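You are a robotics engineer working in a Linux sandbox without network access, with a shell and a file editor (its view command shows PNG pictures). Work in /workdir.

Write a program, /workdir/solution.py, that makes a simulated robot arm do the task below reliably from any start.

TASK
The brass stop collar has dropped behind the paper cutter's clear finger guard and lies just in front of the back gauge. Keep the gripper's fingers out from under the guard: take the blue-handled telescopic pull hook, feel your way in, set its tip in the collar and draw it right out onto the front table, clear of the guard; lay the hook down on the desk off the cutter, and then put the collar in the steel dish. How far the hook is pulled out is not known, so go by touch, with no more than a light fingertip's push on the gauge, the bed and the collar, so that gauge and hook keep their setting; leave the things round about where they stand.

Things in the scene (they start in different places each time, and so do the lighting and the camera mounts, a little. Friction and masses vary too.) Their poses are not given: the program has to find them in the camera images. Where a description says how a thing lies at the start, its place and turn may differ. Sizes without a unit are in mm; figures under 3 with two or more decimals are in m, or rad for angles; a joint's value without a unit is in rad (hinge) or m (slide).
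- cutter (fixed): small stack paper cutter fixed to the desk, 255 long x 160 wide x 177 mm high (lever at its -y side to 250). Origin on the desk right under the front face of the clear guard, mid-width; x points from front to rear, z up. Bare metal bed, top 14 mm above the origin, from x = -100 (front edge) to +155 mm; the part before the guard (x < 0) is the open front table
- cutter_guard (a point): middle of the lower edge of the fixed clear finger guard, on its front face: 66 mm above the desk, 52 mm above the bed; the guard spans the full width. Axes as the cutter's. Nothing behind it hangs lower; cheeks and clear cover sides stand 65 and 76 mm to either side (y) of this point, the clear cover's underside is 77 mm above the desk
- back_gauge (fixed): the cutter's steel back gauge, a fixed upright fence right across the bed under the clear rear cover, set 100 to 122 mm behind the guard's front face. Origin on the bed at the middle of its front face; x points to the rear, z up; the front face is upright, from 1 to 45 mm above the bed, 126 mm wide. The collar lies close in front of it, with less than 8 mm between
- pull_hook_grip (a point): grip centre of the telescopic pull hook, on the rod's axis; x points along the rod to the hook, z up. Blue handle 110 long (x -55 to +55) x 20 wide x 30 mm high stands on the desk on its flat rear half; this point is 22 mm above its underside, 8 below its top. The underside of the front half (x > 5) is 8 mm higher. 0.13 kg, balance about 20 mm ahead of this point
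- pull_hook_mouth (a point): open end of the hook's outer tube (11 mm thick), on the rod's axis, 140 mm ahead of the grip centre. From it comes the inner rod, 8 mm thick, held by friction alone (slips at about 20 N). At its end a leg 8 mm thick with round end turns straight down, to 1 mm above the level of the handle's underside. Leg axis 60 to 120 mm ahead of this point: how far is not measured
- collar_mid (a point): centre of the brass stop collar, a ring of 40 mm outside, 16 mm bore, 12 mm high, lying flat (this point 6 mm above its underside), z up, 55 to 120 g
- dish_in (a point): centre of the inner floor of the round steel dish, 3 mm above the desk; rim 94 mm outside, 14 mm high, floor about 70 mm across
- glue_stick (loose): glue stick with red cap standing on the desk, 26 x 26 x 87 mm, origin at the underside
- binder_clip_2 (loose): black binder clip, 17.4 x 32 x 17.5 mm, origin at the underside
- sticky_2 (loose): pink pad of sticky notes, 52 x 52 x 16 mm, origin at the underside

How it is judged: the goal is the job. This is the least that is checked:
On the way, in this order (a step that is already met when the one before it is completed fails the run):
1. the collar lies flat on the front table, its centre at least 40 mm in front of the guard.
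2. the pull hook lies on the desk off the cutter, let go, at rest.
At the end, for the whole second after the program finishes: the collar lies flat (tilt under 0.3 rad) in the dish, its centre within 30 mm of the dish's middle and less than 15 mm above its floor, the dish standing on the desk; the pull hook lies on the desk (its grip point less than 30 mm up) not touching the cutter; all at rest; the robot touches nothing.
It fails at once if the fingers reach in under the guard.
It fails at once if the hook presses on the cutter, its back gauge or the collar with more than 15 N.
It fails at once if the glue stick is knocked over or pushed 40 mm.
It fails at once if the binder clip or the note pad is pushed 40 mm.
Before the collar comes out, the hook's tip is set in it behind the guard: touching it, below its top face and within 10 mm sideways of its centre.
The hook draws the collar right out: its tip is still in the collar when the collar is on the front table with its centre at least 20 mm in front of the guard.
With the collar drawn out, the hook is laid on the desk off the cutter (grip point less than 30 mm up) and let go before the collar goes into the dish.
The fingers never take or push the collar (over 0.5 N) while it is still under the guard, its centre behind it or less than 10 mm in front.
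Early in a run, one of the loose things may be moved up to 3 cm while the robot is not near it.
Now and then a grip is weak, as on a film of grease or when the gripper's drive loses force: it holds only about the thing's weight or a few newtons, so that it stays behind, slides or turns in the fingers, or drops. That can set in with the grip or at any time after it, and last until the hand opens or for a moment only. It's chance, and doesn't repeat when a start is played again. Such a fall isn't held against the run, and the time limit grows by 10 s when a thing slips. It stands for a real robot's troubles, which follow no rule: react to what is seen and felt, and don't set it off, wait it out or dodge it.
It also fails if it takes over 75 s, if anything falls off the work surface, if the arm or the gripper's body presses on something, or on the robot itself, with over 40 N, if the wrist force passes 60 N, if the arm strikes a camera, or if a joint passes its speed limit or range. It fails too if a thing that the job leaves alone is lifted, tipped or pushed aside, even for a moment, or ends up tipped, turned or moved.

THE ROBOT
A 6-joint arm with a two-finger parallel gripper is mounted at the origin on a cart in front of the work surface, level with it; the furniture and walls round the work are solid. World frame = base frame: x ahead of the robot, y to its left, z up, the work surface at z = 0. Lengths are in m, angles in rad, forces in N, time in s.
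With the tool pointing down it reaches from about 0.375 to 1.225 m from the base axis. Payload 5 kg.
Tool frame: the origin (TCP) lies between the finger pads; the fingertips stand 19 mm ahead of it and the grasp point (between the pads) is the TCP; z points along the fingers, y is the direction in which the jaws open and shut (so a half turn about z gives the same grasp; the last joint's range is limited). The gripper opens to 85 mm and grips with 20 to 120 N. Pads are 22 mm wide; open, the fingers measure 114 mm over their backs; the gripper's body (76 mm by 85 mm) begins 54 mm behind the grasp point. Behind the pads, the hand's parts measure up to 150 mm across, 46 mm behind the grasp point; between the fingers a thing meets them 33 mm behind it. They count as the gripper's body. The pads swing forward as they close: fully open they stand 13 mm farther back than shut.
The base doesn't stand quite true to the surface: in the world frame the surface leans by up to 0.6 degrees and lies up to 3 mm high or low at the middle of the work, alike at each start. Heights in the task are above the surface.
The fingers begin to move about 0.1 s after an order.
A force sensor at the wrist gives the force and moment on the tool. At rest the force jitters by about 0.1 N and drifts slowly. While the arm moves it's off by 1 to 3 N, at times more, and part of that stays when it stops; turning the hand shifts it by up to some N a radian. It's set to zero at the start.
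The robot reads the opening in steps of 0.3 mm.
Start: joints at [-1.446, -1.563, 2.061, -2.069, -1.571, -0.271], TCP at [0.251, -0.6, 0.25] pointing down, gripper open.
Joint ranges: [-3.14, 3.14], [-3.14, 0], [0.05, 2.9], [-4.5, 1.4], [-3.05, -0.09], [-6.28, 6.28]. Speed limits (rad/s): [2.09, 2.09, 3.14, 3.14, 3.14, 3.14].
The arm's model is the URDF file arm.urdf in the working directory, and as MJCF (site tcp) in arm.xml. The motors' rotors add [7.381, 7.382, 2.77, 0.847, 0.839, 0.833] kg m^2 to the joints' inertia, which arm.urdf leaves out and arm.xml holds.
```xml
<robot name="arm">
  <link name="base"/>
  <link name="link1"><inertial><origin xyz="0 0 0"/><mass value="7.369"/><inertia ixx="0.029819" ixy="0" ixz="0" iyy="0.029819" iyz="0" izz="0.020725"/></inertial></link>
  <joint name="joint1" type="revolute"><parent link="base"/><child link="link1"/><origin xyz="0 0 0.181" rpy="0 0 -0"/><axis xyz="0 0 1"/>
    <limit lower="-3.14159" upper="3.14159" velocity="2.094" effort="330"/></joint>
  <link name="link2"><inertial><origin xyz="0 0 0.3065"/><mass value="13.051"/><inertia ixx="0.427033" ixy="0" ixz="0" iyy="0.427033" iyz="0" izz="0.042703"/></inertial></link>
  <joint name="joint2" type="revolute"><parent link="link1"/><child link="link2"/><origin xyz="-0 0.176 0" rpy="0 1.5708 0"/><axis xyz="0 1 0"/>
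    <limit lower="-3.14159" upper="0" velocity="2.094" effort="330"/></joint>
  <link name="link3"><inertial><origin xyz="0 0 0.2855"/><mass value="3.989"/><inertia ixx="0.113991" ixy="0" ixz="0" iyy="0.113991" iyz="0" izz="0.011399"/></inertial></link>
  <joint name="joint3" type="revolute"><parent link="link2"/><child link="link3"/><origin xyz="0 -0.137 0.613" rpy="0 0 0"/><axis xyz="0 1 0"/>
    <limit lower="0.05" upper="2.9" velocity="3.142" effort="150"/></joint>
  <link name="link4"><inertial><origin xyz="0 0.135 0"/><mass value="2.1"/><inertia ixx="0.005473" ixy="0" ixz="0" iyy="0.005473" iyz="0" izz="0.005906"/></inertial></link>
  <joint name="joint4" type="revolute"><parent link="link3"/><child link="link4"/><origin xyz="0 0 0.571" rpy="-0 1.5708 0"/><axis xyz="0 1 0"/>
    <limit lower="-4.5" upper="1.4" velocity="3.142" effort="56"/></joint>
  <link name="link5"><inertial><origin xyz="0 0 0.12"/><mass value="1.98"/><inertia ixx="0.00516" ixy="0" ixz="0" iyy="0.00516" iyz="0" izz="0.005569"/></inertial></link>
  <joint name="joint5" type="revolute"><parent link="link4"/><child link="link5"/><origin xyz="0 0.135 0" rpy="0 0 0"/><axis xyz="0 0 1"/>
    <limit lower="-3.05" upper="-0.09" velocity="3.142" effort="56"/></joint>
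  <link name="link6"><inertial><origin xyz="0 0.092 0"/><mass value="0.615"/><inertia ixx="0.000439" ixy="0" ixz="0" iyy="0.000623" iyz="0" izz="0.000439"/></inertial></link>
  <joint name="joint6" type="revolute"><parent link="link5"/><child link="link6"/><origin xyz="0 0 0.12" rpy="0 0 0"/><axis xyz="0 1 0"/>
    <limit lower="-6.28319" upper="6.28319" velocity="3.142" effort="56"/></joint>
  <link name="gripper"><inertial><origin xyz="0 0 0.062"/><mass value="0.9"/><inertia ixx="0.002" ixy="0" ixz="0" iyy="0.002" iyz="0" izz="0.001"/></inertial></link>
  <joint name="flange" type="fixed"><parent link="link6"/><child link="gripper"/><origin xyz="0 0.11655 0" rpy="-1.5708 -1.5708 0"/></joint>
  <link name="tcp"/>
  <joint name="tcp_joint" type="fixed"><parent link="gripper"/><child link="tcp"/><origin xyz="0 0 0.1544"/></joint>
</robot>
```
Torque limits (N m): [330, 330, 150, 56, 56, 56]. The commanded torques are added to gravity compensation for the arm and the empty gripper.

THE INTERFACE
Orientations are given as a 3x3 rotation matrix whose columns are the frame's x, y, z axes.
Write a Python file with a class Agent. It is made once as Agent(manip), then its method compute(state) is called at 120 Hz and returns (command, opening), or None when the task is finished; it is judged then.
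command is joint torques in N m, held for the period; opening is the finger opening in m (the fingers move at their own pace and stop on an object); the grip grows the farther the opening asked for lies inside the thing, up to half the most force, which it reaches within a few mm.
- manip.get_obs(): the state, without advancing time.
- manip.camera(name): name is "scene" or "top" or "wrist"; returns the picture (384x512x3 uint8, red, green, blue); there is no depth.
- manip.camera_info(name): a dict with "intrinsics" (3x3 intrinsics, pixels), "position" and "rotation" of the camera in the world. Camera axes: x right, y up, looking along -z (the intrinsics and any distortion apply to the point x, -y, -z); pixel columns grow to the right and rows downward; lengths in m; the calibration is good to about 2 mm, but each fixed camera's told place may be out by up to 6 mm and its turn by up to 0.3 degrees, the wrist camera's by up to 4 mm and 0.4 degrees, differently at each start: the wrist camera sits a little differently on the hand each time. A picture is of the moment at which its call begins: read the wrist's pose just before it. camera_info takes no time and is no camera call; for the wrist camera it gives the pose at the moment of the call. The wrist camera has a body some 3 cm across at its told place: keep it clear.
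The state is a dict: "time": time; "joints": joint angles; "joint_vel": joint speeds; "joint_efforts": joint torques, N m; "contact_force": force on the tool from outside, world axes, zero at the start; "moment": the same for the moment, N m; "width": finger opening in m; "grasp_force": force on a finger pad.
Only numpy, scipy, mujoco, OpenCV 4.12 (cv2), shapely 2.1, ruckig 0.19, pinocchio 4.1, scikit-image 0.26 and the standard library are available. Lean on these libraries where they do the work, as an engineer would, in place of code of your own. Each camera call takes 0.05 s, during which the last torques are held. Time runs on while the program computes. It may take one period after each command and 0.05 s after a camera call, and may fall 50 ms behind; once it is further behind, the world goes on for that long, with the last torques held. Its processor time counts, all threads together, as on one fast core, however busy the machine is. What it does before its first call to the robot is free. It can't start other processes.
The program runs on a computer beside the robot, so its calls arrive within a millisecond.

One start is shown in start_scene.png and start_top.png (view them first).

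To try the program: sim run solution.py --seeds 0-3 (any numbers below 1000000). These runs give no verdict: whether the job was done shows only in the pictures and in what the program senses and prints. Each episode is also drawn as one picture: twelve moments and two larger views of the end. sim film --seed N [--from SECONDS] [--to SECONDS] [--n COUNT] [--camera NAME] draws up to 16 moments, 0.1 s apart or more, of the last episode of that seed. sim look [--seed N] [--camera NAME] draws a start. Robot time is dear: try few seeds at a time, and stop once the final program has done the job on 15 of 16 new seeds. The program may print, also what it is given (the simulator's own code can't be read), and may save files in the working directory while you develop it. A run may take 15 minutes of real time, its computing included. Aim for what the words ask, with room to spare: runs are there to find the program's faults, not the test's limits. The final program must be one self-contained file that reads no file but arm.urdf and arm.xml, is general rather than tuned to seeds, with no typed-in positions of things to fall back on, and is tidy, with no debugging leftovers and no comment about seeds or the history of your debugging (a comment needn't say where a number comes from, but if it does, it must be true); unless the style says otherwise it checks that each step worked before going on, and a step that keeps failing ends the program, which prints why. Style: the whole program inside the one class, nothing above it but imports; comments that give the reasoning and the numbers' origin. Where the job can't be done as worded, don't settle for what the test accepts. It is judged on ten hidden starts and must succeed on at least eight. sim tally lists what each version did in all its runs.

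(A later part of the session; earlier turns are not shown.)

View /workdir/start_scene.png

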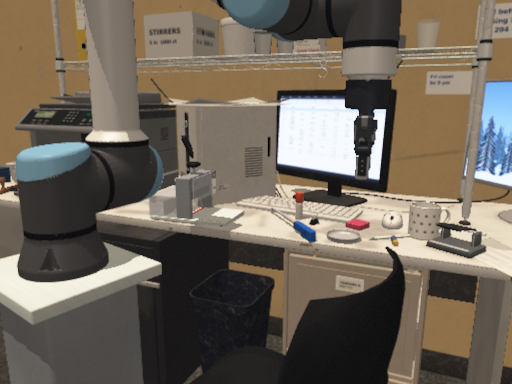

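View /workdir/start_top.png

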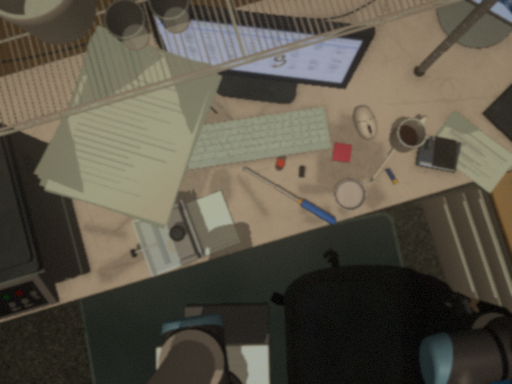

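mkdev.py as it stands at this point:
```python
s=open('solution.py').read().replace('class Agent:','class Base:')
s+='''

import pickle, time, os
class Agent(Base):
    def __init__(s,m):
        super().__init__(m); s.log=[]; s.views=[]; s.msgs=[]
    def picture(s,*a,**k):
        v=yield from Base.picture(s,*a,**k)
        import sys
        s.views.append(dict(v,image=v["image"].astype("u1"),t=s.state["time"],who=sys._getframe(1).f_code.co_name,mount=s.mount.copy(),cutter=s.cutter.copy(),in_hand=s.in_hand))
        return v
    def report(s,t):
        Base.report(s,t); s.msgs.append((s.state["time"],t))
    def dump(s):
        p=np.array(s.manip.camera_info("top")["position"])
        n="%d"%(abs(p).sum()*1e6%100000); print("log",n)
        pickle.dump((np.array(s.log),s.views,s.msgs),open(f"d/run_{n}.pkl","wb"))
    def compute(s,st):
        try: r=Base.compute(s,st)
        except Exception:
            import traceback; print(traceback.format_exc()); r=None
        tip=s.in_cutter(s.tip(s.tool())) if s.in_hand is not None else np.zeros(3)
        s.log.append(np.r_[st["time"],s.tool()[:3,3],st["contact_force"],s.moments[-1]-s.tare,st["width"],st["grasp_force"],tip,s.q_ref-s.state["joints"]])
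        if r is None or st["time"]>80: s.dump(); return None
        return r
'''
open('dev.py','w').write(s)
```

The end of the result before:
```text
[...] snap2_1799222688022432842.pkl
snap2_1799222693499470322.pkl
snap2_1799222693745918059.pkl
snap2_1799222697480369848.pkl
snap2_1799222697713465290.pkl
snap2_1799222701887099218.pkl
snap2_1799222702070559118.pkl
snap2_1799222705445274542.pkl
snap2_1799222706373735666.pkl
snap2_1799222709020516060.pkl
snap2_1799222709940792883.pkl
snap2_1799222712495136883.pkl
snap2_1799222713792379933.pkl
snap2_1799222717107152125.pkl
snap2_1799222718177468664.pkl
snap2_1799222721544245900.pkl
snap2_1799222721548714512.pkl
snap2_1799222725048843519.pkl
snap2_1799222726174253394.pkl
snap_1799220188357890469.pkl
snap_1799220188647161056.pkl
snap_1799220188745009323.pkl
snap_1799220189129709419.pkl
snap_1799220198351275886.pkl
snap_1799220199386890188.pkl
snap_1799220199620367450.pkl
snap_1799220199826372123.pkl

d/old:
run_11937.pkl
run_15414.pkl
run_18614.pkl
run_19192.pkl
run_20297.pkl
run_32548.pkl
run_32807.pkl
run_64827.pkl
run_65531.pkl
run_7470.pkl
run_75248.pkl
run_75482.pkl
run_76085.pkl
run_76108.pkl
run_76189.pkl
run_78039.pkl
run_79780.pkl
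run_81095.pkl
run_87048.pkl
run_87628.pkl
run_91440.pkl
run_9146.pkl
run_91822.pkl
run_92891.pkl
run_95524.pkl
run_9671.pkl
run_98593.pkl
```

```bash
cd /workdir; cat solution.py | sed -n 1,330p
```

```bash
cd /workdir; sed -n 330,760p solution.py
```

```bash
cd /workdir; sed -n 760,1070p solution.py; python mkdev.py; sim run dev.py --seeds 7001,7009 | tail -40
```

```text
from collections import deque

import cv2
import numpy as np
import pinocchio as pin
import ruckig
from scipy.interpolate import CubicSpline
from scipy.optimize import least_squares
from scipy.spatial.transform import Rotation


class Agent:
    """Draws the stop collar out of the paper cutter with the pull hook and puts it in the dish.

    The job is one generator, job(), advanced once per control period. Poses are 4x4 matrices,
    lengths are in m. The hook's frame is its grip point, the cutter's lies on the desk under the
    guard, both as the task describes them.
    """

    class Failed(Exception):
        """A step keeps failing; the text says which."""

    class Slipped(Exception):
        """The thing in the hand is no longer held as it was taken."""

    # Arm, from the task.
    PERIOD = 1 / 120
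    ROTORS = np.array([7.381, 7.382, 2.77, 0.847, 0.839, 0.833])
    JOINT_SPEEDS = np.array([2.09, 2.09, 3.14, 3.14, 3.14, 3.14])
    TORQUES = np.array([330, 330, 150, 56, 56, 56])
    # Servo bandwidths in rad/s: stiff to track, soft (about 1 N/mm) while the jaws close, because
    # the pads swing forward and would press the thing onto its support.
    STIFF, SOFT = 30.0, 8.0

    # Things, from the task.
    BED = 0.014                     # bed above the desk
    TABLE, HALF_BED = 0.100, 0.080  # depth of the front table, half the bed's width
    COLLAR_R, COLLAR_H = 0.020, 0.012
    AXIS = 0.022                    # rod axis above the handle's underside
    LEG, LEG_R = 0.021, 0.004       # tip below the rod axis, radius of leg and inner rod
    MOUTH, TUBE_R = 0.140, 0.0055
    REACH_MID, REACH_SPREAD = 0.230, 0.030  # grip point to leg: 140 + (60 to 120) mm
    DISH_H = 0.014
    # Landmarks, measured in wrist pictures: the red cutting strip in the bed and the brass
    # ferrule at the front of the handle.
    STRIP_X, STRIP_LENGTH = 0.039, 0.128
    FERRULE_X = 0.062
    SLOPES = np.arange(-0.22, 0.22, 0.001)  # directions in which the rod is sought

    # The hand leans back while it holds the hook. That keeps camera and wrist away from the
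    # cutter's head and lets the camera see the rod.
    HOOK_LEAN = 0.5
    # TCP in the hook's frame. The pads press a few mm behind the balance point (20 mm), so a
    # weak grip lets the tip sink into the bore rather than rise out of it, and their lowest
    # corner stays 6 mm above the desk.
    HOOK_HOLD = (0.012, 0.0, 0.006)
    # The handle is carried 21 mm up, just clear of bed, dish and clip, and the tip is raised and
    # lowered by pitching. A handle that slips so falls only a little way, guided by the fingers.
    CARRY = 0.021
    # Tip above the bed: between the collar's top (12 mm) and the 25 mm at which the rod meets the
    # guard when passing over; deep in the bore but off the bed when drawing.
    PASS, DRAW = 0.018, 0.003
    SWING_X = -0.05   # a tip thought to be here is over the front table whatever the hook's length
    DRAWN_X = -0.063  # collar's centre when out: 23 mm past the mark, 17 mm of table to spare
    # With this lean the camera stays clear of the cutter's head while the collar is picked. The
    # pads' lowest corner is then 22 mm below the TCP and 4 mm behind it, and the collar's centre
    # is put near that corner.
    COLLAR_LEAN = 0.35
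    COLLAR_HOLD = (-0.002, 0.0, 0.022)
    # Contact is felt in the wrist moment (N m), whose noise is about 0.015, since the force is off
    # by newtons in motion. The tip has a lever of 0.25 m or more, so a touch is 0.5 N at most.
    TOUCH, HOOK_BUMP, HAND_BUMP = 0.12, 0.6, 2.5
    # Speeds of approach to a touch: the hook's tip gives a little, handle and fingers do not.
    TIP_CREEP, HAND_CREEP = 0.014, 0.007
    # The hand reaches up to 75 mm to its side, the glue stick is 13 mm in radius.
    GLUE_ROOM = 0.095
    FIRM = 45.0  # N on a pad; a sound grip reads 55 to 60

    def __init__(self, manip):
        self.manip = manip
        self.model = pin.buildModelFromUrdf("arm.urdf")
        self.model.armature[:] = self.ROTORS
        self.data = self.model.createData()
        self.tcp = self.model.getFrameId("tcp")
        self.state = None
        self.q_ref, self.v_ref, self.a_ref = None, np.zeros(6), np.zeros(6)
        self.integral = np.zeros(6)
        self.bandwidth = self.STIFF
        self.coast = False
        self.opening = 0.085
        self.moments = deque(maxlen=10)
        self.tare = np.zeros(3)
        self.mount = np.zeros(6)      # wrist camera's shift and turn against its told pose
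        self.cutter = np.eye(4)
        self.side = -0.065            # y up to which the way out of the cutter is free
        self.reach = self.REACH_MID   # the hook's grip point to its leg
        self.reach_known = False
        self.load = None              # (width, least pad force) that the hand should feel
        self.in_hand = None           # the held hook in the tool frame
        self.ferrule_pixel = None     # where its ferrule belongs in the wrist picture
        self.glue = None
        self.steps = self.job()

    # ------------------------------------------------------------------ control

    def compute(self, state):
        self.state = state
        if self.q_ref is None:
            self.q_ref = np.array(state["joints"])
        self.moments.append(self.outside_moment())
        try:
            next(self.steps)
        except StopIteration:
            return None
        except self.Failed as reason:
            self.report(f"giving up: {reason}")
            return None
        return self.torques(), self.opening

    def torques(self):
        """Computed torque with PID feedback; the robot adds gravity compensation itself."""
        q, v, w = self.state["joints"], self.state["joint_vel"], self.bandwidth
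        error = self.q_ref - q
        if w == self.STIFF:
            self.integral += 0.2 * w ** 3 * error * self.PERIOD
        accel = self.a_ref + self.integral
        if not self.coast:  # torques held through a camera call must carry no feedback noise
            accel = accel + w * w * error + 1.7 * w * (self.v_ref - v)
        tau = pin.rnea(self.model, self.data, q, self.v_ref, accel).copy()
        tau -= pin.computeGeneralizedGravity(self.model, self.data, q)
        return np.clip(tau, -0.8 * self.TORQUES, 0.8 * self.TORQUES)

    def outside_moment(self):
        """The wrist moment less the weight and inertia of the last link and the hand."""
        q = self.state["joints"]
        pin.rnea(self.model, self.data, q, self.v_ref, self.a_ref)
        own = self.data.f[6].angular.copy()
        pin.forwardKinematics(self.model, self.data, q)
        return self.state["moment"] + self.data.oMi[6].rotation @ own

    def report(self, text):
        print(f"{self.state['time']:5.1f} s  {text}")

    # ------------------------------------------------------------------ geometry

    @staticmethod
    def pose(position=(0, 0, 0), yaw=0.0, pitch=0.0, roll=0.0):
        """A pose whose x axis heads along yaw and rises by pitch."""
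        T = np.eye(4)
        T[:3, :3] = Rotation.from_euler("ZYX", [yaw, -pitch, roll]).as_matrix()
        T[:3, 3] = position
        return T

    def hand(self, position, heading, lean, camera_low=False):
        """Tool pose with the fingers pointing down and, by lean, forward along heading."""
        return self.pose(position, heading, lean, np.pi) @ self.pose(yaw=np.pi * camera_low)

    @staticmethod
    def apply(T, points):
        return np.asarray(points, float) @ T[:3, :3].T + T[:3, 3]

    @staticmethod
    def heading(T):
        return np.arctan2(T[1, 0], T[0, 0])

    @staticmethod
    def along(yaw):
        return np.array([np.cos(yaw), np.sin(yaw), 0.0])

    def raised(self, T, height):
        return self.pose((0, 0, height)) @ T

    def in_cutter(self, points):
        return self.apply(np.linalg.inv(self.cutter), points)

    def desk(self):
        return self.cutter[2, 3]

    def support(self, points):
        """Height of what lies under the points, the cutter's bed or the desk."""
        p = self.in_cutter(points)
        on_bed = (p[..., 0] > -self.TABLE) & (abs(p[..., 1]) < self.HALF_BED)
        return self.desk() + self.BED * on_bed

    def tool(self, q=None):
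        pin.framesForwardKinematics(self.model, self.data, self.state["joints"] if q is None else q)
        return self.data.oMf[self.tcp].homogeneous.copy()

    def joints_for(self, T, q):
        """Newton inverse kinematics from the nearby configuration q."""
        for _ in range(20):
            now = self.tool(q)
            error = np.r_[T[:3, 3] - now[:3, 3], pin.log3(T[:3, :3] @ now[:3, :3].T)]
            if abs(error).max() < 1e-7:
                break
            J = pin.computeFrameJacobian(self.model, self.data, q, self.tcp, pin.LOCAL_WORLD_ALIGNED)
            q = q + np.linalg.solve(J, error)
        margin = np.minimum(q - self.model.lowerPositionLimit, self.model.upperPositionLimit - q)
        if abs(error).max() > 1e-5 or margin.min() < 0.03:
            raise self.Failed(f"the hand cannot reach {T[:3, 3].round(3)}")
        return q

    # ------------------------------------------------------------------ motion

    def wait(self, seconds):
        end = self.state["time"] + seconds
        while self.state["time"] < end:
            yield

    def halt(self):
        self.q_ref = np.array(self.state["joints"])
        self.v_ref, self.a_ref = np.zeros(6), np.zeros(6)

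    def plan_move(self, goal, speed, accel, lever, spin):
        """A straight move as a joint path over u = 0..1, its timing, and the u'' to brake with."""
        start = self.tool(self.q_ref)
        shift = goal[:3, 3] - start[:3, 3]
        turn = pin.log3((goal @ self.pose(yaw=-spin))[:3, :3] @ start[:3, :3].T)
        knots, joints = np.linspace(0, 1, 9), [self.q_ref]
        for u in knots[1:]:
            T = np.eye(4)
            T[:3, :3] = pin.exp3(u * turn) @ start[:3, :3] @ pin.exp3(np.array([0, 0, u * spin]))
            T[:3, 3] = start[:3, 3] + u * shift
            joints.append(self.joints_for(T, joints[-1]))
        path = CubicSpline(knots, joints)
        length = max(np.linalg.norm(shift), lever * np.linalg.norm(turn), 1e-4)
        # Joints use at most 70 % of their speed limit and take at least 0.3 s to get there.
        rate = 0.7 / max((abs(path(knots, 1)) / self.JOINT_SPEEDS).max(), 1e-4)
        ramp = min(accel / length, rate / 0.3)
        request, timing = ruckig.InputParameter(1), ruckig.Trajectory(1)
        request.current_position, request.target_position = [0.0], [1.0]
        request.max_velocity = [min(speed / length, rate)]
        request.max_acceleration, request.max_jerk = [ramp], [10 * ramp]
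        ruckig.Ruckig(1).calculate(request, timing)
        return path, timing, min(3.0 / length, rate / 0.15)

    def travel(self, goal, speed, accel, limit, lever=0.1, spin=0.0, watch=False):
        """Straight move; stops and returns True when the wrist moment changes by more than limit.

        Speed and accel also bound a point at the distance lever from the TCP. Spin is the part of
        the turn made about the tool's own axis. A load that is lost stops the move and raises
        Slipped; with watch, so does a hook that is seen to have shifted.
        """
        path, timing, braking = self.plan_move(goal, speed, accel, lever, spin)

        def follow(u, du, ddu):
            self.q_ref, self.v_ref = path(u), path(u, 1) * du
            self.a_ref = path(u, 1) * ddu + path(u, 2) * du * du

        began = looked = self.state["time"]
        in_place = True
        while True:
            now = self.state["time"]
            (u,), (du,), (ddu,) = timing.at_time(min(now - began, timing.duration))
            follow(u, du, ddu)
            met = np.linalg.norm(np.mean(list(self.moments)[-3:], axis=0) - self.tare) > limit
            lost = self.load is not None and not self.holds(*self.load)
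            if met or lost or not in_place:
                break
            if now - began >= timing.duration:
                return False
            if watch and now - looked > 0.4 and abs(ddu) < 1e-9:  # held torques suit steady motion
                looked = now
                in_place = self.hook_in_place((yield from self.picture(settle=0)))
            else:
                yield
        while du > braking * self.PERIOD:
            follow(u, du, -braking)
            yield
            u, du = u + (du - braking * self.PERIOD / 2) * self.PERIOD, du - braking * self.PERIOD
        self.halt()
        if lost:
            raise self.Slipped("the grip has failed")
        if not in_place:
            raise self.Slipped("the hook has shifted in the fingers")
        return True

    def move(self, goal, speed=0.5, spin=0.0):
        """Move through free space without the hook."""
        if (yield from self.travel(goal, speed, 1.5, self.HAND_BUMP, spin=spin)):
            raise self.Failed("the hand met something on its way")

    def rise_to(self, height):
        """Straight up to this height of the TCP above the desk, away from any contact."""
        start = self.tool(self.q_ref)
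        rise = self.desk() + height - start[2, 3]
        if rise > 0.001:
            yield from self.travel(self.raised(start, rise), 0.2, 1.0, np.inf)
        yield from self.take_tare()

    def take_tare(self):
        yield from self.wait(0.1)
        self.tare = np.mean(self.moments, axis=0)

    def feel(self, goal, speed, lever=0.1, limit=TOUCH):
        """Creep to goal; on a touch ease off 0.7 mm and return the tool's pose at the touch."""
        yield from self.take_tare()
        start = self.tool(self.q_ref)
        if not (yield from self.travel(goal, speed, 0.2, limit, lever)):
            return None
        touch = self.tool()
        shift, turn = start[:3, 3] - touch[:3, 3], pin.log3(start[:3, :3] @ touch[:3, :3].T)
        share = 0.0007 / max(np.linalg.norm(shift), lever * np.linalg.norm(turn), 0.0007)
        eased = touch.copy()
        eased[:3, :3] = pin.exp3(share * turn) @ touch[:3, :3]
        eased[:3, 3] += share * shift
        yield from self.travel(eased, 0.05, 1.0, np.inf, lever)
        return touch

    def set_jaws(self, opening):
        """Order an opening and wait until the fingers have come to rest."""
        self.load, self.opening = None, opening
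        yield from self.wait(0.15)  # they start 0.1 s after the order
        for _ in range(30):
            width = self.state["width"]
            yield from self.wait(0.05)
            if abs(self.state["width"] - width) < 0.0005:
                break

    def grip(self, width):
        """Close gently, at 40 mm/s; True if the jaws then hold a thing of this width firmly."""
        self.bandwidth = self.SOFT
        self.opening = self.state["width"]
        while self.opening > width - 0.008:
            self.opening -= 0.04 * self.PERIOD
            yield
        yield from self.set_jaws(0.0)
        self.halt()
        self.bandwidth = self.STIFF
        if not self.holds(width, self.FIRM):
```

```text
        if not self.holds(width, self.FIRM):
            self.report(f"poor grip: {self.state['width']:.3f} m, {self.state['grasp_force']:.0f} N")
            return False
        return True

    def holds(self, width, force=0.0):
        """Under full force the opening reads up to 3 mm less than the thing is wide."""
        return -0.007 < self.state["width"] - width < 0.004 and self.state["grasp_force"] >= force

    # ------------------------------------------------------------------ pictures

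    def picture(self, name="wrist", settle=0.1):
        """A picture with its camera's calibration and the tool's pose at that moment."""
        yield from self.wait(settle)
        self.coast = True
        yield
        view = dict(self.manip.camera_info(name), name=name)
        view["tool"] = self.tool(self.manip.get_obs()["joints"])
        view["image"] = self.manip.camera(name).astype(np.float32)
        self.coast = False
        self.state = self.manip.get_obs()
        return view

    def camera_pose(self, view):
        position, R = np.asarray(view["position"]), np.asarray(view["rotation"])
        if view["name"] == "wrist":
            position, R = position + R @ self.mount[:3], R @ pin.exp3(self.mount[3:])
        return position, R * [1, -1, -1]

    def project(self, view, points):
        position, R = self.camera_pose(view)
        p = (np.asarray(points) - position) @ R @ np.transpose(view["intrinsics"])
        return p[..., :2] / p[..., 2:]

    def on_plane(self, view, pixels, plane):
        """Where the pixels' rays meet the xy plane of a pose, in that pose's frame."""
        position, R = self.camera_pose(view)
        pixels = np.asarray(pixels, float)
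        rays = np.concatenate([pixels, np.ones_like(pixels[..., :1])], axis=-1)
        rays = rays @ np.linalg.inv(view["intrinsics"]).T @ R.T @ plane[:3, :3]
        origin = self.apply(np.linalg.inv(plane), position)
        return origin - rays * origin[2] / rays[..., 2:]

    def rectify(self, view, image, plane, xs, ys):
        """The image as seen on a grid in a pose's xy plane; NaN outside the picture."""
        grid = np.stack(np.broadcast_arrays(xs[:, None], ys, 0.0), axis=-1)
        pixels = self.project(view, self.apply(plane, grid)).astype(np.float32)
        return cv2.remap(image, pixels, None, cv2.INTER_LINEAR, borderValue=(np.nan,) * 3)

    @staticmethod
    def excess(view, high, low):
        """How far one colour channel exceeds another, as a ratio so that shadows drop out."""
        a, b = view["image"][..., high], view["image"][..., low]
        return (a - b) / (a + b + 12)  # the 12 grey levels keep noise in the dark from counting

    @staticmethod
    def blobs(mask, least):
        """Pixel lists (column, row) of the mask's connected parts, largest first."""
        _, labels, stats, _ = cv2.connectedComponentsWithStats(mask.astype(np.uint8))
        found = []
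        for k in 1 + np.argsort(-stats[1:, 4]):
            left, top, width, height, area = stats[k]
            if area >= least:
                rows, cols = np.nonzero(labels[top:top + height, left:left + width] == k)
                found.append(np.c_[cols + left, rows + top])
        return found

    def footprint(self, view, pixels, plane):
        """A blob laid on a plane: world pose with x along its long side, length and width."""
        p = self.on_plane(view, pixels, plane)[:, :2]
        axes = np.linalg.eigh(np.cov(p.T))[1][:, ::-1]
        length, width = np.ptp(p @ axes, axis=0)
        middle = self.pose((*p.mean(axis=0), 0), np.arctan2(axes[1, 0], axes[0, 0]))
        return plane @ middle, length, width

    def coloured_blobs(self, strength, allowed, levels, least):
        """Blobs at ever lower levels of a colour's strength, for the caller to test by shape.

        No one level does for all pictures: warm light tints the desk, haze pales the things.
        """
        for level in levels:
            yield from self.blobs((strength > level) & allowed, least)

    def brass_blobs(self, view, least):
        """Blobs of the colour of brass.

        In wrist pictures green exceeds blue by about 0.25 to 0.55 on brass and up to 0.12 on the
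        desk; red exceeds green by up to 0.2 on brass and 0.5 on the glue stick's cap.
        """
        red = self.excess(view, 0, 1)
        return self.coloured_blobs(self.excess(view, 1, 2), (red > -0.04) & (red < 0.3),
                                   (0.21, 0.16, 0.12), least)

    def brass_outline(self, view, blob):
        """Convex outline of a brass blob to a fraction of a pixel."""
        low = np.maximum(blob.min(axis=0) - 4, 0)
        high = blob.max(axis=0) + 5
        patch = view["image"][low[1]:high[1], low[0]:high[0]]
        # Green less the share that the light's tint explains is linear in the brass coverage.
        rim = np.concatenate([patch[0], patch[-1], patch[:, 0], patch[:, -1]])
        tint = np.clip(np.median(rim[:, 1] / (rim[:, 2] + 1)), 0.9, 1.45)
        brass = patch[..., 1] - tint * patch[..., 2]
        level = 0.5 * np.percentile(brass[blob[:, 1] - low[1], blob[:, 0] - low[0]], 30)
        fine = cv2.resize(brass, None, fx=4, fy=4, interpolation=cv2.INTER_LINEAR)
        parts = self.blobs(fine > level, 1)
        hull = cv2.convexHull(parts[0].astype(np.int32))[:, 0]
        return (hull + 0.5) / 4 - 0.5 + low

    # ------------------------------------------------------------------ finding the cutter

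    def find_strip(self, view):
        """Pixels of the red strip's ends, the cutter's -y end first; None if it is not in view."""
        bed = self.pose((0, 0, self.desk() + self.BED))
        red = self.excess(view, 0, 1)
        for blob in self.coloured_blobs(red, self.excess(view, 1, 2) < 0.2, (0.3, 0.2, 0.14), 40):
            strip, length, width = self.footprint(view, blob, bed)
            if not (0.09 < length < 0.15 and width < 0.02):
                continue
            # The head hides the strip from all sides but the front, which settles left and right.
            if self.apply(np.linalg.inv(strip), view["position"])[1] < 0:
                strip = strip @ self.pose(yaw=np.pi)
            xs, ys = np.arange(-0.085, 0.085, 0.0005), np.arange(-0.012, 0.0121, 0.0005)
            patch = np.nan_to_num(self.rectify(view, red, strip, xs, ys))
            patch = np.maximum(patch - np.median(patch) - 0.05, 0)  # less the bed's own tint
            profile = patch.sum(axis=1)
            body = profile > 0.5 * np.median(profile[abs(xs) < 0.04])
            line = np.polyfit(xs[body], patch[body] @ ys / profile[body], 1)
            ends = xs[body][[0, -1]]
            return self.project(view, self.apply(strip, np.c_[ends, np.polyval(line, ends), [0, 0]]))
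        return None

    def place_cutter(self, view, ends):
        """The cutter's pose from one sighting of the strip."""
        first, last = self.on_plane(view, ends, self.pose((0, 0, self.desk() + self.BED)))
        yaw = np.arctan2(*(last - first)[1::-1]) - np.pi / 2
        origin = last - self.apply(self.pose(yaw=yaw), (self.STRIP_X, self.STRIP_LENGTH / 2, 0))
        self.cutter = self.pose(origin + [0, 0, self.desk()], yaw)

    def calibrate(self, sightings):
        """Fit the cutter's pose and the wrist camera's mount together to sightings of the strip.

        A mount error of 4 mm would use up all the play of the leg in the bore. It changes sign
        when the hand makes a half turn, so sightings from both ways round reveal it.
        """
        ends = [[self.STRIP_X, side * self.STRIP_LENGTH / 2, self.BED] for side in (-1, 1)]
        spread = np.r_[[0.002] * 3, [0.0035] * 3]  # half the task's bounds on the mount

        def misfit(x):
            self.cutter, self.mount = self.pose(x[:3], x[3]), x[4:]
            errors = np.array([self.project(view, self.apply(self.cutter, ends)) - seen
                               for view, seen in sightings]) / 0.4  # pixels are good to about 0.4
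            # What stands next to the cutter can hide the -y end, so along the strip that end
            # counts only where it nearly agrees.
            errors[:, 0, 0] /= np.hypot(1, errors[:, 0, 0] / 2)
            return np.r_[errors.ravel(), self.mount / spread, x[2] / 0.003]

        start = np.r_[self.cutter[:3, 3], self.heading(self.cutter), self.mount]
        errors = misfit(least_squares(misfit, start, method="lm", x_scale=0.003).x)
        return abs(errors[:-7]).max() * 0.4

    # ------------------------------------------------------------------ finding the collar

    def find_collar(self, view, near, radius):
        """Centre of the underside of the collar, lying within radius of near; None if not seen."""
        angles = np.linspace(0, 2 * np.pi, 48, endpoint=False)
        circle = np.c_[np.cos(angles), np.sin(angles), 0 * angles]
        shape = np.r_[circle * self.COLLAR_R, circle * self.COLLAR_R + [0, 0, self.COLLAR_H]]
        directions = circle[::3, :2].T
        best, least = None, 0.15
        for blob in self.brass_blobs(view, 150):
            level = self.pose((0, 0, near[2] + self.COLLAR_H / 2))
            guess = self.on_plane(view, blob.mean(axis=0), level)
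            if np.linalg.norm(guess[:2] - near[:2]) > radius:
                continue
            extent = (self.brass_outline(view, blob) @ directions).max(axis=0)

            def misfit(x):  # x[2] is the outline's growth in pixels through blur
                outline = self.project(view, shape + [x[0], x[1], near[2]])
                return (outline @ directions).max(axis=0) + x[2] - extent

            fit = least_squares(misfit, [*guess[:2], 0], x_scale=[0.001, 0.001, 1], loss="soft_l1",
                                max_nfev=15)
            # The error as a share of the size tells the collar from ferrule and brown walls.
            size = np.ptp(self.project(view, shape + [*fit.x[:2], near[2]]), axis=0).max()
            error = (abs(fit.x[2]) + fit.fun.std()) / size
            if error < least:
                best, least = np.r_[fit.x[:2], near[2]], error
            if least < 0.045:  # as good as a collar in full view gets
                break
        return best

    def find_gauge(self, view, collar):
        """The gauge's x in the cutter's frame, from the lower edge of its dark face."""
        x, y, _ = self.in_cutter(collar)
        xs, ys = np.arange(x + 0.005, x + 0.045, 0.0005), np.arange(-0.05, 0.05, 0.002)
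        plane = self.cutter @ self.pose((0, 0, self.BED + 0.001))
        grey = self.rectify(view, view["image"].mean(axis=2), plane, xs, ys[abs(ys - y) > 0.028])
        profile = np.median(grey, axis=1)
        # So flat a view smears the edge over some 12 mm. Find its foot from the dark side, since
        # streaks of light may cross the bed, and take the point halfway up.
        dark = profile[-8:].mean()
        foot = np.nonzero(profile >= min(1.15 * dark, profile.max()))[0][-1]
        bright = profile[max(foot - 20, 0):foot + 1].max()
        edge = xs[np.nonzero(profile[:foot + 1] >= (dark + bright) / 2)[0][-1]]
        # The task puts the collar 0 to 8 mm from the gauge.
        return x + self.COLLAR_R + np.clip(edge - x - self.COLLAR_R, 0.001, 0.007)

    # ------------------------------------------------------------------ finding the hook

    def find_handle(self, view):
        """Rough pose of the hook on the desk from the top camera, which cannot tell its ends apart."""
        blue = self.excess(view, 2, 0)
        for blob in self.coloured_blobs(blue, self.excess(view, 2, 1) > 0.08, (0.25, 0.17), 60):
            hook, length, width = self.footprint(view, blob, self.pose((0, 0, self.AXIS)))
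            if 0.085 < length < 0.135 and width < 0.04:
                return hook
        raise self.Failed("no blue handle in the top picture")

    def find_ferrule(self, view, guess):
        """Pixel of the ferrule, the brass that borders the blue handle, and the handle's pixels."""
        blue = (self.excess(view, 2, 0) > 0.2) & (self.excess(view, 2, 1) > 0.1)
        # Other things on the desk are blue and yellow too, so the handle must be near the guess.
        handles = [blob for blob in self.blobs(blue & (view["image"][..., 2] > 35), 400)
                   if np.linalg.norm(self.on_plane(view, blob.mean(axis=0), guess)) < 0.09]
        for blob in self.brass_blobs(view, 30):
            for handle in handles:
                gap = np.linalg.norm(handle - blob.mean(axis=0), axis=1).min()
                # The ferrule is some 14 mm across, the handle 20 mm wide and much longer.
                if 0.02 < len(blob) / len(handle) < 0.5 and gap < 0.7 * np.sqrt(len(blob)) + 3:
                    m = cv2.moments(self.brass_outline(view, blob).astype(np.float32))
                    return np.array([m["m10"], m["m01"]]) / m["m00"], handle
        return None, None

    def find_hook(self, view, guess):
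        """The hook's pose, given a guess that is right in height and pitch; None if not seen."""
        pixel, handle = self.find_ferrule(view, guess)
        if pixel is None:
            return None
        ferrule = self.on_plane(view, pixel, guess)
        back = ferrule - self.on_plane(view, handle, guess).mean(axis=0)
        rough = guess @ self.pose(ferrule, np.arctan2(back[1], back[0]))
        return self.swung(rough, self.rod_score(view, rough))

    def rod_score(self, view, pivot):
        """How well the rod fits the picture for each of SLOPES about the ferrule at pivot.

        A shadow often runs alongside and makes a stronger edge than the rod. So the score rests on
        what a shadow lacks: a change of hue, and a dark rim with a brighter middle inside it.
        """
        step = 0.0002
        xs, ys = np.arange(0.012, 0.132, 0.001), np.arange(-0.04, 0.04, step)
        patch = self.rectify(view, np.log(view["image"] + 8), pivot, xs, ys)
        light = patch.mean(axis=2)
        hue = patch - light[..., None]
        radii = np.where(xs < self.MOUTH - self.FERRULE_X, self.TUBE_R, self.LEG_R)

        def sample(image, side, offset):  # means over six stretches of the rod, for every slope
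            columns = np.rint((self.SLOPES[:, None] * xs + side * (radii + offset) - ys[0]) / step)
            values = image[np.arange(len(xs)), columns.astype(int)]
            return values.reshape(len(values), 6, 20, -1).mean(axis=2)

        score = 0.0
        for side in (-1, 1):
            rim = sample(light, side, -0.0005)
            change = sample(hue, side, 0.0007) - sample(hue, side, -0.0007)
            score = score + (np.clip(sample(light, side, -0.0022) - rim, -0.3, 0.3)
                             + np.tanh((sample(light, side, 0.0006) - rim) / 0.25) * 0.25
                             + 4 * np.linalg.norm(change, axis=2, keepdims=True))
        return np.nansum(score, axis=(1, 2))

    def swung(self, pivot, score):
        """The hook's pose with its ferrule at pivot and its rod along the best slope."""
        best = self.SLOPES[np.argmax(np.convolve(score, np.hanning(7), "same"))]
        return pivot @ self.pose(yaw=np.arctan(best)) @ self.pose((-self.FERRULE_X, 0, 0))

    def resting(self, hook, on_desk=False):
        """The pose in which a hook at this place and heading lies on desk and bed."""
        flat = self.pose((*hook[:2, 3], self.desk() + self.AXIS), self.heading(hook))
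        if on_desk:
            return flat
        xs = np.r_[np.linspace(-0.055, 0.055, 23), self.reach]
        depths = np.where(xs[:-1] < 0.006, self.AXIS, self.AXIS - 0.008)
        needed = self.support(self.apply(flat, np.outer(xs, [1, 0, 0]))) + np.r_[depths, self.LEG]
        pitches = np.arange(-0.02, 0.1, 0.001)
        heights = (needed - pitches[:, None] * xs).max(axis=1)
        k = np.argmin(heights + 0.02 * pitches)  # the balance point sinks as low as it can
        return self.pose((*hook[:2, 3], heights[k]), self.heading(hook), pitches[k])

    # ------------------------------------------------------------------ finding dish and glue

    def find_dish(self, view, near, radius, step):
        """Best place for the dish's rim within radius of near, and the share of the rim seen."""
        plane = self.pose((*near[:2], self.desk() + self.DISH_H))
        margin, count = int(0.056 / step), int(radius / step)
        axis = np.arange(-count - margin, count + margin + 1) * step
        light = np.log(self.rectify(view, view["image"].mean(axis=2), plane, axis, axis) + 8)

        def shifted(distance, angle):
            i, j = margin + np.rint(distance * self.along(angle)[:2] / step).astype(int)
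            return light[i:i + 2 * count + 1, j:j + 2 * count + 1]

        # The sloping wall is a ring darker than both the floor inside and the desk outside, which
        # also tells it from a mug with its bright rim.
        score, angles = 0.0, np.linspace(0, 2 * np.pi, 40, endpoint=False)
        for angle in angles:
            dip = np.minimum(shifted(0.032, angle), shifted(0.052, angle)) - shifted(0.0425, angle)
            score = score + np.clip(np.nan_to_num(dip) / 0.08, -0.5, 1)
        score = cv2.GaussianBlur(score, (0, 0), 0.002 / step) / len(angles)
        i, j = np.unravel_index(np.argmax(score), score.shape)
        centre = near[:2] + (np.array([i, j]) - count) * step
        return np.r_[centre, self.desk()], score[i, j]

    def note_glue(self, view):
        """Note where the glue stick stands, the one loose thing tall enough to meet the hand."""
        red = self.excess(view, 0, 1)
        for blob in self.coloured_blobs(red, self.excess(view, 1, 2) > 0, (0.3, 0.24), 200):
            middle, length, width = self.footprint(view, blob, self.pose((0, 0, self.desk() + 0.076)))
            whole = blob.min() > 0 and (blob.max(axis=0) + 1 < red.shape[::-1]).all()
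            if width > 0.015 and length < 0.06 and (whole or self.glue is None):
                self.glue = middle[:3, 3]
                return

    def glue_clearance(self, start, end):
        """Distance of the glue stick's axis from a stretch of the hand's way."""
        if self.glue is None:
            return np.inf
        way, offset = (end - start)[:2], (self.glue - start)[:2]
        return np.linalg.norm(offset - way * np.clip(offset @ way / (way @ way + 1e-9), 0, 1))

    def way_past_glue(self, start, end):
        """Points to pass on the way to end, with the least detour that spares the glue stick."""
        # The ends of the way are given, so no more room can be asked for than they have.
        ends = min(self.glue_clearance(start, start), self.glue_clearance(end, end))
        wanted = min(self.GLUE_ROOM, ends - 0.003)
        if self.glue_clearance(start, end) >= wanted:
            return [end]
        across = np.cross(end - start, [0, 0, 1])
        across *= np.copysign(1 / np.linalg.norm(across), across @ (start - self.glue))
        for distance in np.arange(wanted, wanted + 0.05, 0.003):
            via = self.glue + distance * across
            if min(self.glue_clearance(start, via), self.glue_clearance(via, end)) >= wanted:
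                break
        return [via, end]

    # ------------------------------------------------------------------ looking at the cutter

    def at_cutter(self, position, lean, camera_low=False):
        return self.cutter @ self.hand(position, 0.0, lean, camera_low)

    def survey(self, hook):
        """Look across the desk from above the hook, turning until the strip is in view."""
        ahead = self.heading(self.tool()) + np.pi  # the way the camera faces with the hand as it is
        # The second view is from farther back, for a cutter so near that its guard hides the strip.
        for turn, advance, lean in ((0, 0.15, 0.5), (0, 0.05, 0.7), (-0.6, 0.1, 0.6), (0.6, 0.1, 0.6)):
            place = hook[:3, 3] + advance * self.along(ahead + turn) + [0, 0, 0.21]
            yield from self.move(self.hand(place, ahead + turn, lean, camera_low=True))
            view = yield from self.picture()
            ends = self.find_strip(view)
            if ends is not None:
                self.place_cutter(view, ends)
                return
        raise self.Failed("the cutter's red strip is not to be seen")

    def half_turn(self):
        """The half turn of the hand that keeps the last joint near the middle of its range."""
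        return np.copysign(np.pi, -self.q_ref[5])

    def look_under_guard(self):
        """Return a view of the whole bed from below the guard, then turn the camera up again."""
        # The camera is then 190 mm before the guard and 105 mm above the bed: the steepest view,
        # and so the best for depth, in which the guard's edge clears a collar at the gauge.
        yield from self.move(self.at_cutter((-0.05, 0, 0.087), 0.8, camera_low=True))
        low = yield from self.picture()
        # From here the strip shows below the guard, whose plastic would wash out its colour.
        yield from self.move(self.at_cutter((-0.195, 0, 0.11), 0.65), spin=self.half_turn())
        return low

    def measure_cutter(self):
        """Fit cutter and camera mount to three views from the front; return the lowest view."""
        yield from self.move(self.at_cutter((-0.07, 0, 0.15), 0.45, camera_low=True))
        high = yield from self.picture()
        ends = self.find_strip(high)
        if ends is not None:
            self.place_cutter(high, ends)
        low = yield from self.look_under_guard()
        turned = yield from self.picture()
        sightings = [(view, self.find_strip(view)) for view in (low, turned, high)]
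        if any(ends is None for _, ends in sightings[:2]):
            raise self.Failed("the cutter's red strip is not to be seen from close by")
        error = self.calibrate([s for s in sightings if s[1] is not None])
        if error > 3:
            raise self.Failed(f"the views of the cutter disagree by {error:.0f} pixels")
        self.note_glue(turned)  # one near the cutter is out of sight from above the hook
        # Whatever hides the strip's -y end stands in the way of the collar too.
        self.side = self.on_plane(low, sightings[0][1][0], self.raised(self.cutter, self.BED))[1]
        return low

    # ------------------------------------------------------------------ handling the hook

    def hook_pose(self):
        return self.tool(self.q_ref) @ self.in_hand

    def tip(self, tool=None):
        hook = self.hook_pose() if tool is None else tool @ self.in_hand
        return self.apply(hook, (self.reach, 0, -self.LEG))

    def tool_for_tip(self, point, height, yaw):
        """Tool pose that has the tip at height above the bed over point, the handle at CARRY."""
        pitch = (self.BED + height + self.LEG - self.CARRY - self.AXIS) / self.reach
        hook = self.pose((*point[:2], self.desk() + self.BED + height), yaw, pitch)
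        return hook @ self.pose((-self.reach, 0, self.LEG)) @ np.linalg.inv(self.in_hand)

    def hook_in_place(self, view):
        # Passing shadows shift the ferrule by up to 0.9 pixels; 1.4 mean 0.7 mm of sliding or a
        # few degrees of pitch.
        pixel, _ = self.find_ferrule(view, view["tool"] @ self.in_hand)
        return pixel is not None and np.linalg.norm(pixel - self.ferrule_pixel) < 1.4

    def check_hook(self):
        """A picture of the held hook; raises Slipped unless it sits as it was taken."""
        view = yield from self.picture()
        if not self.hook_in_place(view):
            raise self.Slipped("the hook has shifted in the fingers")
        return view

    def carry(self, goal, speed=0.15):
        """Move the hook where it should meet nothing."""
        if (yield from self.travel(goal, speed, 0.8, self.HOOK_BUMP, self.reach, watch=True)):
            raise self.Slipped("the hook met something on its way")

    def lift_tip(self, height):
```

```text
    def lift_tip(self, height):
        yield from self.carry(self.tool_for_tip(self.tip(), height, self.heading(self.hook_pose())), 0.08)

    def back_off(self, hook, height, other):
        """Tool pose with this hook drawn back along itself until it has room to swing.

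        The swing, to or from the hook pose other, has to pass the cheeks and the glue stick.
        """
        tip, yaw = self.apply(hook, (self.reach, 0, 0)), self.heading(hook)
        if self.in_cutter(tip)[0] > self.SWING_X:
            tip = self.on_line(tip, yaw, self.SWING_X)
        if self.glue is not None:
            longest = self.reach + (0 if self.reach_known else self.REACH_SPREAD)
            rod = self.apply(other, [[0, 0, 0], [longest, 0, 0]])
            glue_side, swing_side = self.apply(np.linalg.inv(hook), [self.glue, rod[1]])[:, 1]
            # A glue stick on the side that the rod swings away from needs no room. Else 40 mm
            # cover its radius, the rod's, the 10 mm by which the tip's arc bulges, and 13 to spare.
            for _ in range(15 if glue_side * np.sign(swing_side) > -0.015 else 0):
                here = tip + np.outer([-self.reach, longest - self.reach], self.along(yaw))
                if min(self.glue_clearance(*between) for between in np.linspace(here, rod, 25)) > 0.04:
                    break
                tip = tip - 0.01 * self.along(yaw)
        return self.tool_for_tip(tip, height, yaw)

    def lowest_hold(self, hook):
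        """Height of the TCP at which the fingers beside this hook still clear bed or desk."""
        return self.support(self.apply(hook, (0.03, 0, 0))) + 0.026

    def take_hook(self, hook, on_desk):
        """Grip the hook that lies about at this pose and lift it a little; return where it lay."""
        hold = self.hand(self.HOOK_HOLD, 0.0, self.HOOK_LEAN)
        for _ in range(8):
            view = yield from self.picture()
            self.note_glue(view)
            seen = self.find_hook(view, self.resting(hook, on_desk))
            if seen is None:  # step back for a wider view
                self.opening = 0.085
                yield from self.rise_to(min(self.tool()[2, 3] + 0.05, 0.2))
                continue
            hook = self.resting(seen, on_desk)
            goal = hook @ hold
            goal[2, 3] = max(goal[2, 3], self.lowest_hold(hook))
            # The jaws open only 7 mm to either side of the handle, since the dish may be next to
            # it. So the hand comes down only after a look from right above.
            self.opening = 0.034
            offset = self.apply(np.linalg.inv(hook), self.tool()[:3, 3]) - self.HOOK_HOLD
            skew = np.linalg.norm(pin.log3(goal[:3, :3] @ self.tool()[:3, :3].T))
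            if abs(offset[1]) > 0.004 or abs(offset[0]) > 0.02 or offset[2] > 0.05 or skew > 0.15:
                yield from self.rise_to(goal[2, 3] - self.desk() + 0.035)
                yield from self.move(self.raised(goal, 0.035), 0.3)
                continue
            if abs(self.state["width"] - self.opening) > 0.002:
                yield from self.set_jaws(self.opening)
            yield from self.take_tare()
            yield from self.travel(goal, 0.04, 0.5, self.HOOK_BUMP)
            if (yield from self.grip(0.02)):
                # Closing shifts the hook a little, so measure it again, now against the hand.
                view = yield from self.picture()
                seen = self.find_hook(view, hook)
                if seen is not None:
                    self.in_hand = np.linalg.inv(view["tool"]) @ seen
                    self.ferrule_pixel, _ = self.find_ferrule(view, hook)
                    yield from self.rise_to(self.tool()[2, 3] - self.desk() + self.DRAW)
                    self.load = (0.02, self.FIRM)
                    return hook
            yield from self.set_jaws(max(0.034, self.state["width"] + 0.008))
        raise self.Failed("cannot get hold of the hook")

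    def put_hook_down_here(self):
        """Let go of a slipping hook, first lowering it if it still hangs in the fingers."""
        self.load = None
        yield from self.wait(0.1)
        # Its weight makes about 0.17 N m, which is gone once it rests on something.
        if self.holds(0.02) and np.linalg.norm(np.mean(self.moments, axis=0) - self.tare) < self.TOUCH:
            hook = self.resting(self.hook_pose())
            down = hook @ np.linalg.inv(self.in_hand)
            down[2, 3] = max(down[2, 3], self.lowest_hold(hook))
            yield from self.travel(self.raised(down, 0.002), self.TIP_CREEP, 0.5, 2 * self.TOUCH)
        yield from self.set_jaws(0.034)
        yield from self.take_tare()

    def true_up_hook(self, views):
        """Refine the hook's heading in the hand from views in which its shadow falls differently."""
        pivot = self.in_hand @ self.pose((self.FERRULE_X, 0, 0))
        score = 0.0
        for view in views:
            self.coast = True  # a score takes several control periods
            yield
            score = score + self.rod_score(view, view["tool"] @ pivot)
            self.coast = False
            yield from self.wait(0.05)
        self.in_hand = self.swung(pivot, score)

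    def level_hook(self, touch):
        """Correct the hook's pitch in the hand so that its tip is on the bed at this tool pose."""
        error = self.desk() + self.BED - self.tip(touch)[2]
        self.in_hand = self.in_hand @ self.pose(pitch=error / self.reach)

    def plan_line(self, collar, home):
        """Heading of the straight line along which the hook goes in and draws the collar out.

        The line leads back to where the handle lay, which is free desk, as far as the cheeks and
        the glue stick allow.
        """
        x, y, _ = self.in_cutter(collar)
        costs = []
        for turn in np.arange(-0.3, 0.3, 0.005):
            yaw = self.heading(self.cutter) + turn
            out = self.on_line(collar, yaw, self.DRAWN_X)
            # The collar is to pass the cheeks with 10 mm and end on the table with 15 mm to spare.
            passing = y - max(x, 0) * np.tan(turn)
            beyond = max(passing - 0.035, self.side + 0.030 - passing,
                         abs(self.in_cutter(out)[1]) - 0.045, 0)
            crowded = max(self.GLUE_ROOM - self.glue_clearance(out - 0.31 * self.along(yaw), out), 0)
            astray = abs(np.cross(self.along(yaw), home[:3, 3] - collar)[2])
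            costs.append((100 * beyond + 10 * crowded + astray, yaw))
        return min(costs)[1]

    def on_line(self, collar, yaw, x):
        """The point of the hook's line that has this x in the cutter's frame."""
        run = (x - self.in_cutter(collar)[0]) / np.cos(yaw - self.heading(self.cutter))
        return collar + run * self.along(yaw)

    def feel_bed_and_gauge(self, collar, gauge, yaw):
        """Touch the bed to learn the tip's height, then the gauge to learn the hook's length."""
        def over(x, height):
            return self.tool_for_tip(self.on_line(collar, yaw, x), height, yaw)

        # The bed is felt on the front table, or behind a collar that is already part way out.
        collar_x = self.in_cutter(collar)[0]
        clear_x = self.SWING_X if collar_x > self.SWING_X + 0.04 else collar_x + 0.035
        # After a slip the tip may have lain on the collar, 12 mm higher than thought, and it still
        # has to fit under the guard. So until the bed is felt it only just clears the collar.
        height = self.COLLAR_H + 0.0025
        yield from self.lift_tip(height)
        views = [(yield from self.check_hook())]
        ready = over(clear_x, height)
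        yield from self.carry(self.back_off(self.hook_pose(), height, ready @ self.in_hand))
        yield from self.carry(ready)
        views.append((yield from self.check_hook()))
        on_bed = yield from self.feel(over(clear_x, -0.016), self.TIP_CREEP, self.reach)
        views.append((yield from self.check_hook()))
        if on_bed is None:
            raise self.Slipped("the hook gave way on the bed")
        yield from self.true_up_hook(views)
        self.level_hook(on_bed)

        # Go in above the collar, and creep from where the longest hook is 10 mm off the gauge.
        margin = 0.010 + (0 if self.reach_known else self.REACH_SPREAD)
        yield from self.carry(over(clear_x, self.PASS), 0.08)
        yield from self.carry(over(gauge - self.LEG_R - margin, self.PASS), 0.06)
        yield from self.check_hook()
        at_gauge = yield from self.feel(over(gauge - self.LEG_R + margin, self.PASS), self.TIP_CREEP)
        yield from self.check_hook()
        if at_gauge is None:
            raise self.Slipped("the hook gave way on the gauge")
        short = gauge - self.LEG_R - self.in_cutter(self.tip(at_gauge))[0]
        self.reach += short / np.cos(yaw - self.heading(self.cutter))
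        self.level_hook(on_bed)
        self.report(f"gauge felt: the hook is pulled out {(self.reach - self.MOUTH) * 1000:.0f} mm")

    def set_tip_in_collar(self, collar, yaw):
        """Lower the tip into the bore; True once it has gone down to the bed there."""
        # The leg has 4 mm of play in the bore. If it lands on the ring, try a little to each side.
        for dx, dy in ((0, 0), (-1, 0), (1, 0), (0, 1), (0, -1)):
            spot = self.apply(self.pose(collar, yaw), (0.005 * dx, 0.005 * dy, 0))
            yield from self.carry(self.tool_for_tip(spot, self.PASS - 0.002, yaw), 0.08)
            down = yield from self.feel(self.tool_for_tip(spot, -0.006, yaw), self.TIP_CREEP,
                                        self.reach, 2 * self.TOUCH)
            yield from self.check_hook()
            height = None if down is None else self.tip(down)[2] - self.desk() - self.BED
            if height is None or height > self.COLLAR_H + 0.003:
                raise self.Slipped("the hook's tip is not at the height it should be")
            if height < 0.005:
                self.level_hook(down)
                self.reach_known = True
                return True
            self.report(f"the tip landed on the collar, {height * 1000:.0f} mm above the bed")
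            yield from self.lift_tip(self.PASS - 0.002)
        return False

    def draw_out(self, collar, yaw, height):
        """Pull back along the line until a collar, which trails the leg by its play, is out."""
        yield from self.lift_tip(height)
        end = self.on_line(collar, yaw, self.DRAWN_X - 0.004)
        yield from self.carry(self.tool_for_tip(end, height, yaw), 0.06)
        yield from self.check_hook()
        # Free the leg from the bore's wall, or it would tip the collar on its way up.
        yield from self.carry(self.tool_for_tip(end + 0.003 * self.along(yaw), height, yaw), 0.05)

    def off_the_cutter(self, hook):
        """This pose, turned if need be so that the leg stands 8 mm clear of the bed's side."""
        x, y, _ = self.in_cutter(self.apply(hook, (self.reach, 0, 0)))
        gap = max(-self.TABLE - x, abs(y) - self.HALF_BED) - self.LEG_R
        return hook @ self.pose(yaw=np.copysign(max(0.008 - gap, 0) / self.reach, y))

    def lay_hook_down(self, home):
        """Back to the place it came from, which is known to be free, and let go."""
        yield from self.lift_tip(self.PASS)
        yield from self.check_hook()
        yield from self.carry(self.back_off(home, self.PASS, self.hook_pose()))
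        home_tip = self.apply(home, (self.reach, 0, 0))
        yield from self.carry(self.tool_for_tip(home_tip, self.PASS, self.heading(home)))
        yield from self.check_hook()
        down = home @ np.linalg.inv(self.in_hand)
        yield from self.carry(self.raised(down, 0.005), 0.08)
        yield from self.feel(self.raised(down, -0.004), self.HAND_CREEP)
        yield from self.set_jaws(0.034)
        yield from self.rise_to(0.08)

    def use_hook(self, hook, collar, gauge):
        """Take the hook, draw the collar out and lay the hook down, resuming after a slip.

        Returns where the hook lies and where the collar should now be.
        """
        self.opening = 0.06
        yield from self.move(hook @ self.hand((0.05, 0, 0.11), 0.0, self.HOOK_LEAN))
        home = yield from self.take_hook(hook, on_desk=True)
        yaw = self.plan_line(collar, home)
        hooked, drawn = None, False
        for _ in range(6):
            try:
                if hooked is None:
                    yield from self.feel_bed_and_gauge(collar, gauge, yaw)
                    hooked = yield from self.set_tip_in_collar(collar, yaw)
                if not drawn:
                    yield from self.draw_out(collar, yaw, self.DRAW if hooked else self.COLLAR_H + 0.0025)
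                    drawn = True
                home = self.off_the_cutter(home)
                yield from self.lay_hook_down(home)
                view = yield from self.picture()
                self.note_glue(view)
                hook = self.find_hook(view, home)
                ends = [[0, 0, 0], [self.reach, 0, 0]]
                if hook is not None and abs(self.apply(hook, ends) - self.apply(home, ends)).max() < 0.015:
                    return hook, self.on_line(collar, yaw, self.DRAWN_X)
                self.report("the hook does not lie as it was put; taking it again")
                hook = home
            except self.Slipped as reason:
                self.report(f"{reason}; taking the hook again")
                yield from self.put_hook_down_here()
                hook = self.hook_pose()
                if not self.reach_known:
                    self.reach = self.REACH_MID
            yield from self.take_hook(hook, on_desk=False)
        raise self.Failed("the hook keeps slipping")

    # ------------------------------------------------------------------ handling the collar

    def look_for_collar(self, near, heights=(0.12,)):
        """Look down on a place, from above the glue stick's top; return the collar and the view."""
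        heading = self.heading(self.cutter)
        for height in heights:
            yield from self.rise_to(height)
            place = np.r_[near[:2], self.desk() + height] - 0.03 * self.along(heading)
            yield from self.move(self.hand(place, heading, self.COLLAR_LEAN))
            view = yield from self.picture()
            self.note_glue(view)
            collar = self.find_collar(view, np.r_[near[:2], self.support(near)], 0.4)
            if collar is not None:  # again, now at the height of what it lies on
                return self.find_collar(view, np.r_[collar[:2], self.support(collar)], 0.04), view
        return None, view

    def collar_heading(self, collar, hook, dish):
        """The hand's heading that gives the fingers room; square to the cutter where it can be."""
        square = self.heading(self.cutter)
        if self.support(collar) > self.desk():
            return square
        xs = np.arange(-0.055, self.reach, 0.005)
        sides = np.where(xs < 0.055, 0.010, self.TUBE_R)
        edge = np.linspace(-1, 1, 41)
        low_things = np.vstack(
            [self.apply(hook, np.c_[xs, side * sides, 0 * xs]) for side in (-1, 1)]
            + [[dish + 0.043 * self.along(np.pi * k) for k in edge]]
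            + [self.apply(self.cutter, np.c_[0 * edge - self.TABLE, self.HALF_BED * edge, 0 * edge])])
        rooms = []
        for turn in np.arange(-1.5, 1.51, 0.1):
            frame = self.pose(collar, square + turn)
            # An open finger covers 22 mm by 15 mm, its middle 34 mm to the side of the TCP.
            p = abs(self.apply(np.linalg.inv(frame), low_things))
            room = np.maximum(p[:, 0] - 0.011, abs(p[:, 1] - 0.034) - 0.0075).min()
            wide = self.glue_clearance(*self.apply(frame, [[-0.015, -0.05, 0], [-0.015, 0.05, 0]]))
            rooms.append((min(room, wide - 0.045, 0.005) - 0.001 * abs(turn), square + turn))
        return max(rooms)[1]

    def take_collar(self, collar, heading):
        """Grip the collar and lift it over the hook's height; return the TCP's height above it."""
        if self.support(collar) > self.desk() and self.in_cutter(collar)[0] > -0.035:
            raise self.Failed("the collar has fallen too near the guard for the fingers")
        grasp = self.pose(collar, heading) @ self.hand(self.COLLAR_HOLD, 0.0, self.COLLAR_LEAN)
        self.opening = 0.054
        yield from self.move(self.raised(grasp, self.tool()[2, 3] - grasp[2, 3]))
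        if not (yield from self.travel(self.raised(grasp, 0.015), 0.2, 1.0, self.HAND_BUMP)):
            # Open this far, the pads stand about 4 mm back, so they touch down below the grasp.
            if not (yield from self.travel(grasp, 0.03, 0.5, self.HOOK_BUMP)):
                yield from self.feel(self.raised(grasp, -0.009), self.HAND_CREEP)
        yield from self.rise_to(self.tool()[2, 3] - self.desk() + 0.0035)  # room to swing forward
        if not (yield from self.grip(2 * self.COLLAR_R)):
            raise self.Slipped("the collar is not held firmly")
        gripped = self.tool()
        above = gripped[2, 3] - collar[2]
        self.load = (2 * self.COLLAR_R, 0.0)
        yield from self.rise_to(0.038 + above)  # the hook's handle is 30 mm high
        if not self.holds(2 * self.COLLAR_R, self.FIRM):  # better set back here than lost on the way
            yield from self.travel(gripped, 0.03, 0.5, self.HOOK_BUMP)
            raise self.Slipped("the grip on the collar has gone weak")
        return above

    def place_collar(self, above, dish):
        """Carry the collar to the dish, set it down and let go; return the dish's exact place."""
        def holding(point):
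seed 7001: ran (37.36 s)
  peaks (forces smoothed over 0.04 s; joint_speed as a share of its limit): {'wrist_N': 5.04, 'joint_speed': 0.7}
  printed:
     17.9 s  gauge felt: the hook is pulled out 106 mm
     29.5 s  the collar is out, 62 mm before the guard
     36.1 s  giving up: the dish is not where the top camera saw it
    log 24213
seed 7009: ran (38.65 s)
  peaks (forces smoothed over 0.04 s; joint_speed as a share of its limit): {'wrist_N': 5.29, 'joint_speed': 0.7}
  printed:
     18.9 s  gauge felt: the hook is pulled out 95 mm
     30.5 s  the collar is out, 64 mm before the guard
     37.4 s  giving up: the dish is not where the top camera saw it
    log 64734
seed 7001 drawn, picture: /workdir/pics/film_150_7001.png
seed 7009 drawn, picture: /workdir/pics/film_150_7009.png
2 run
```

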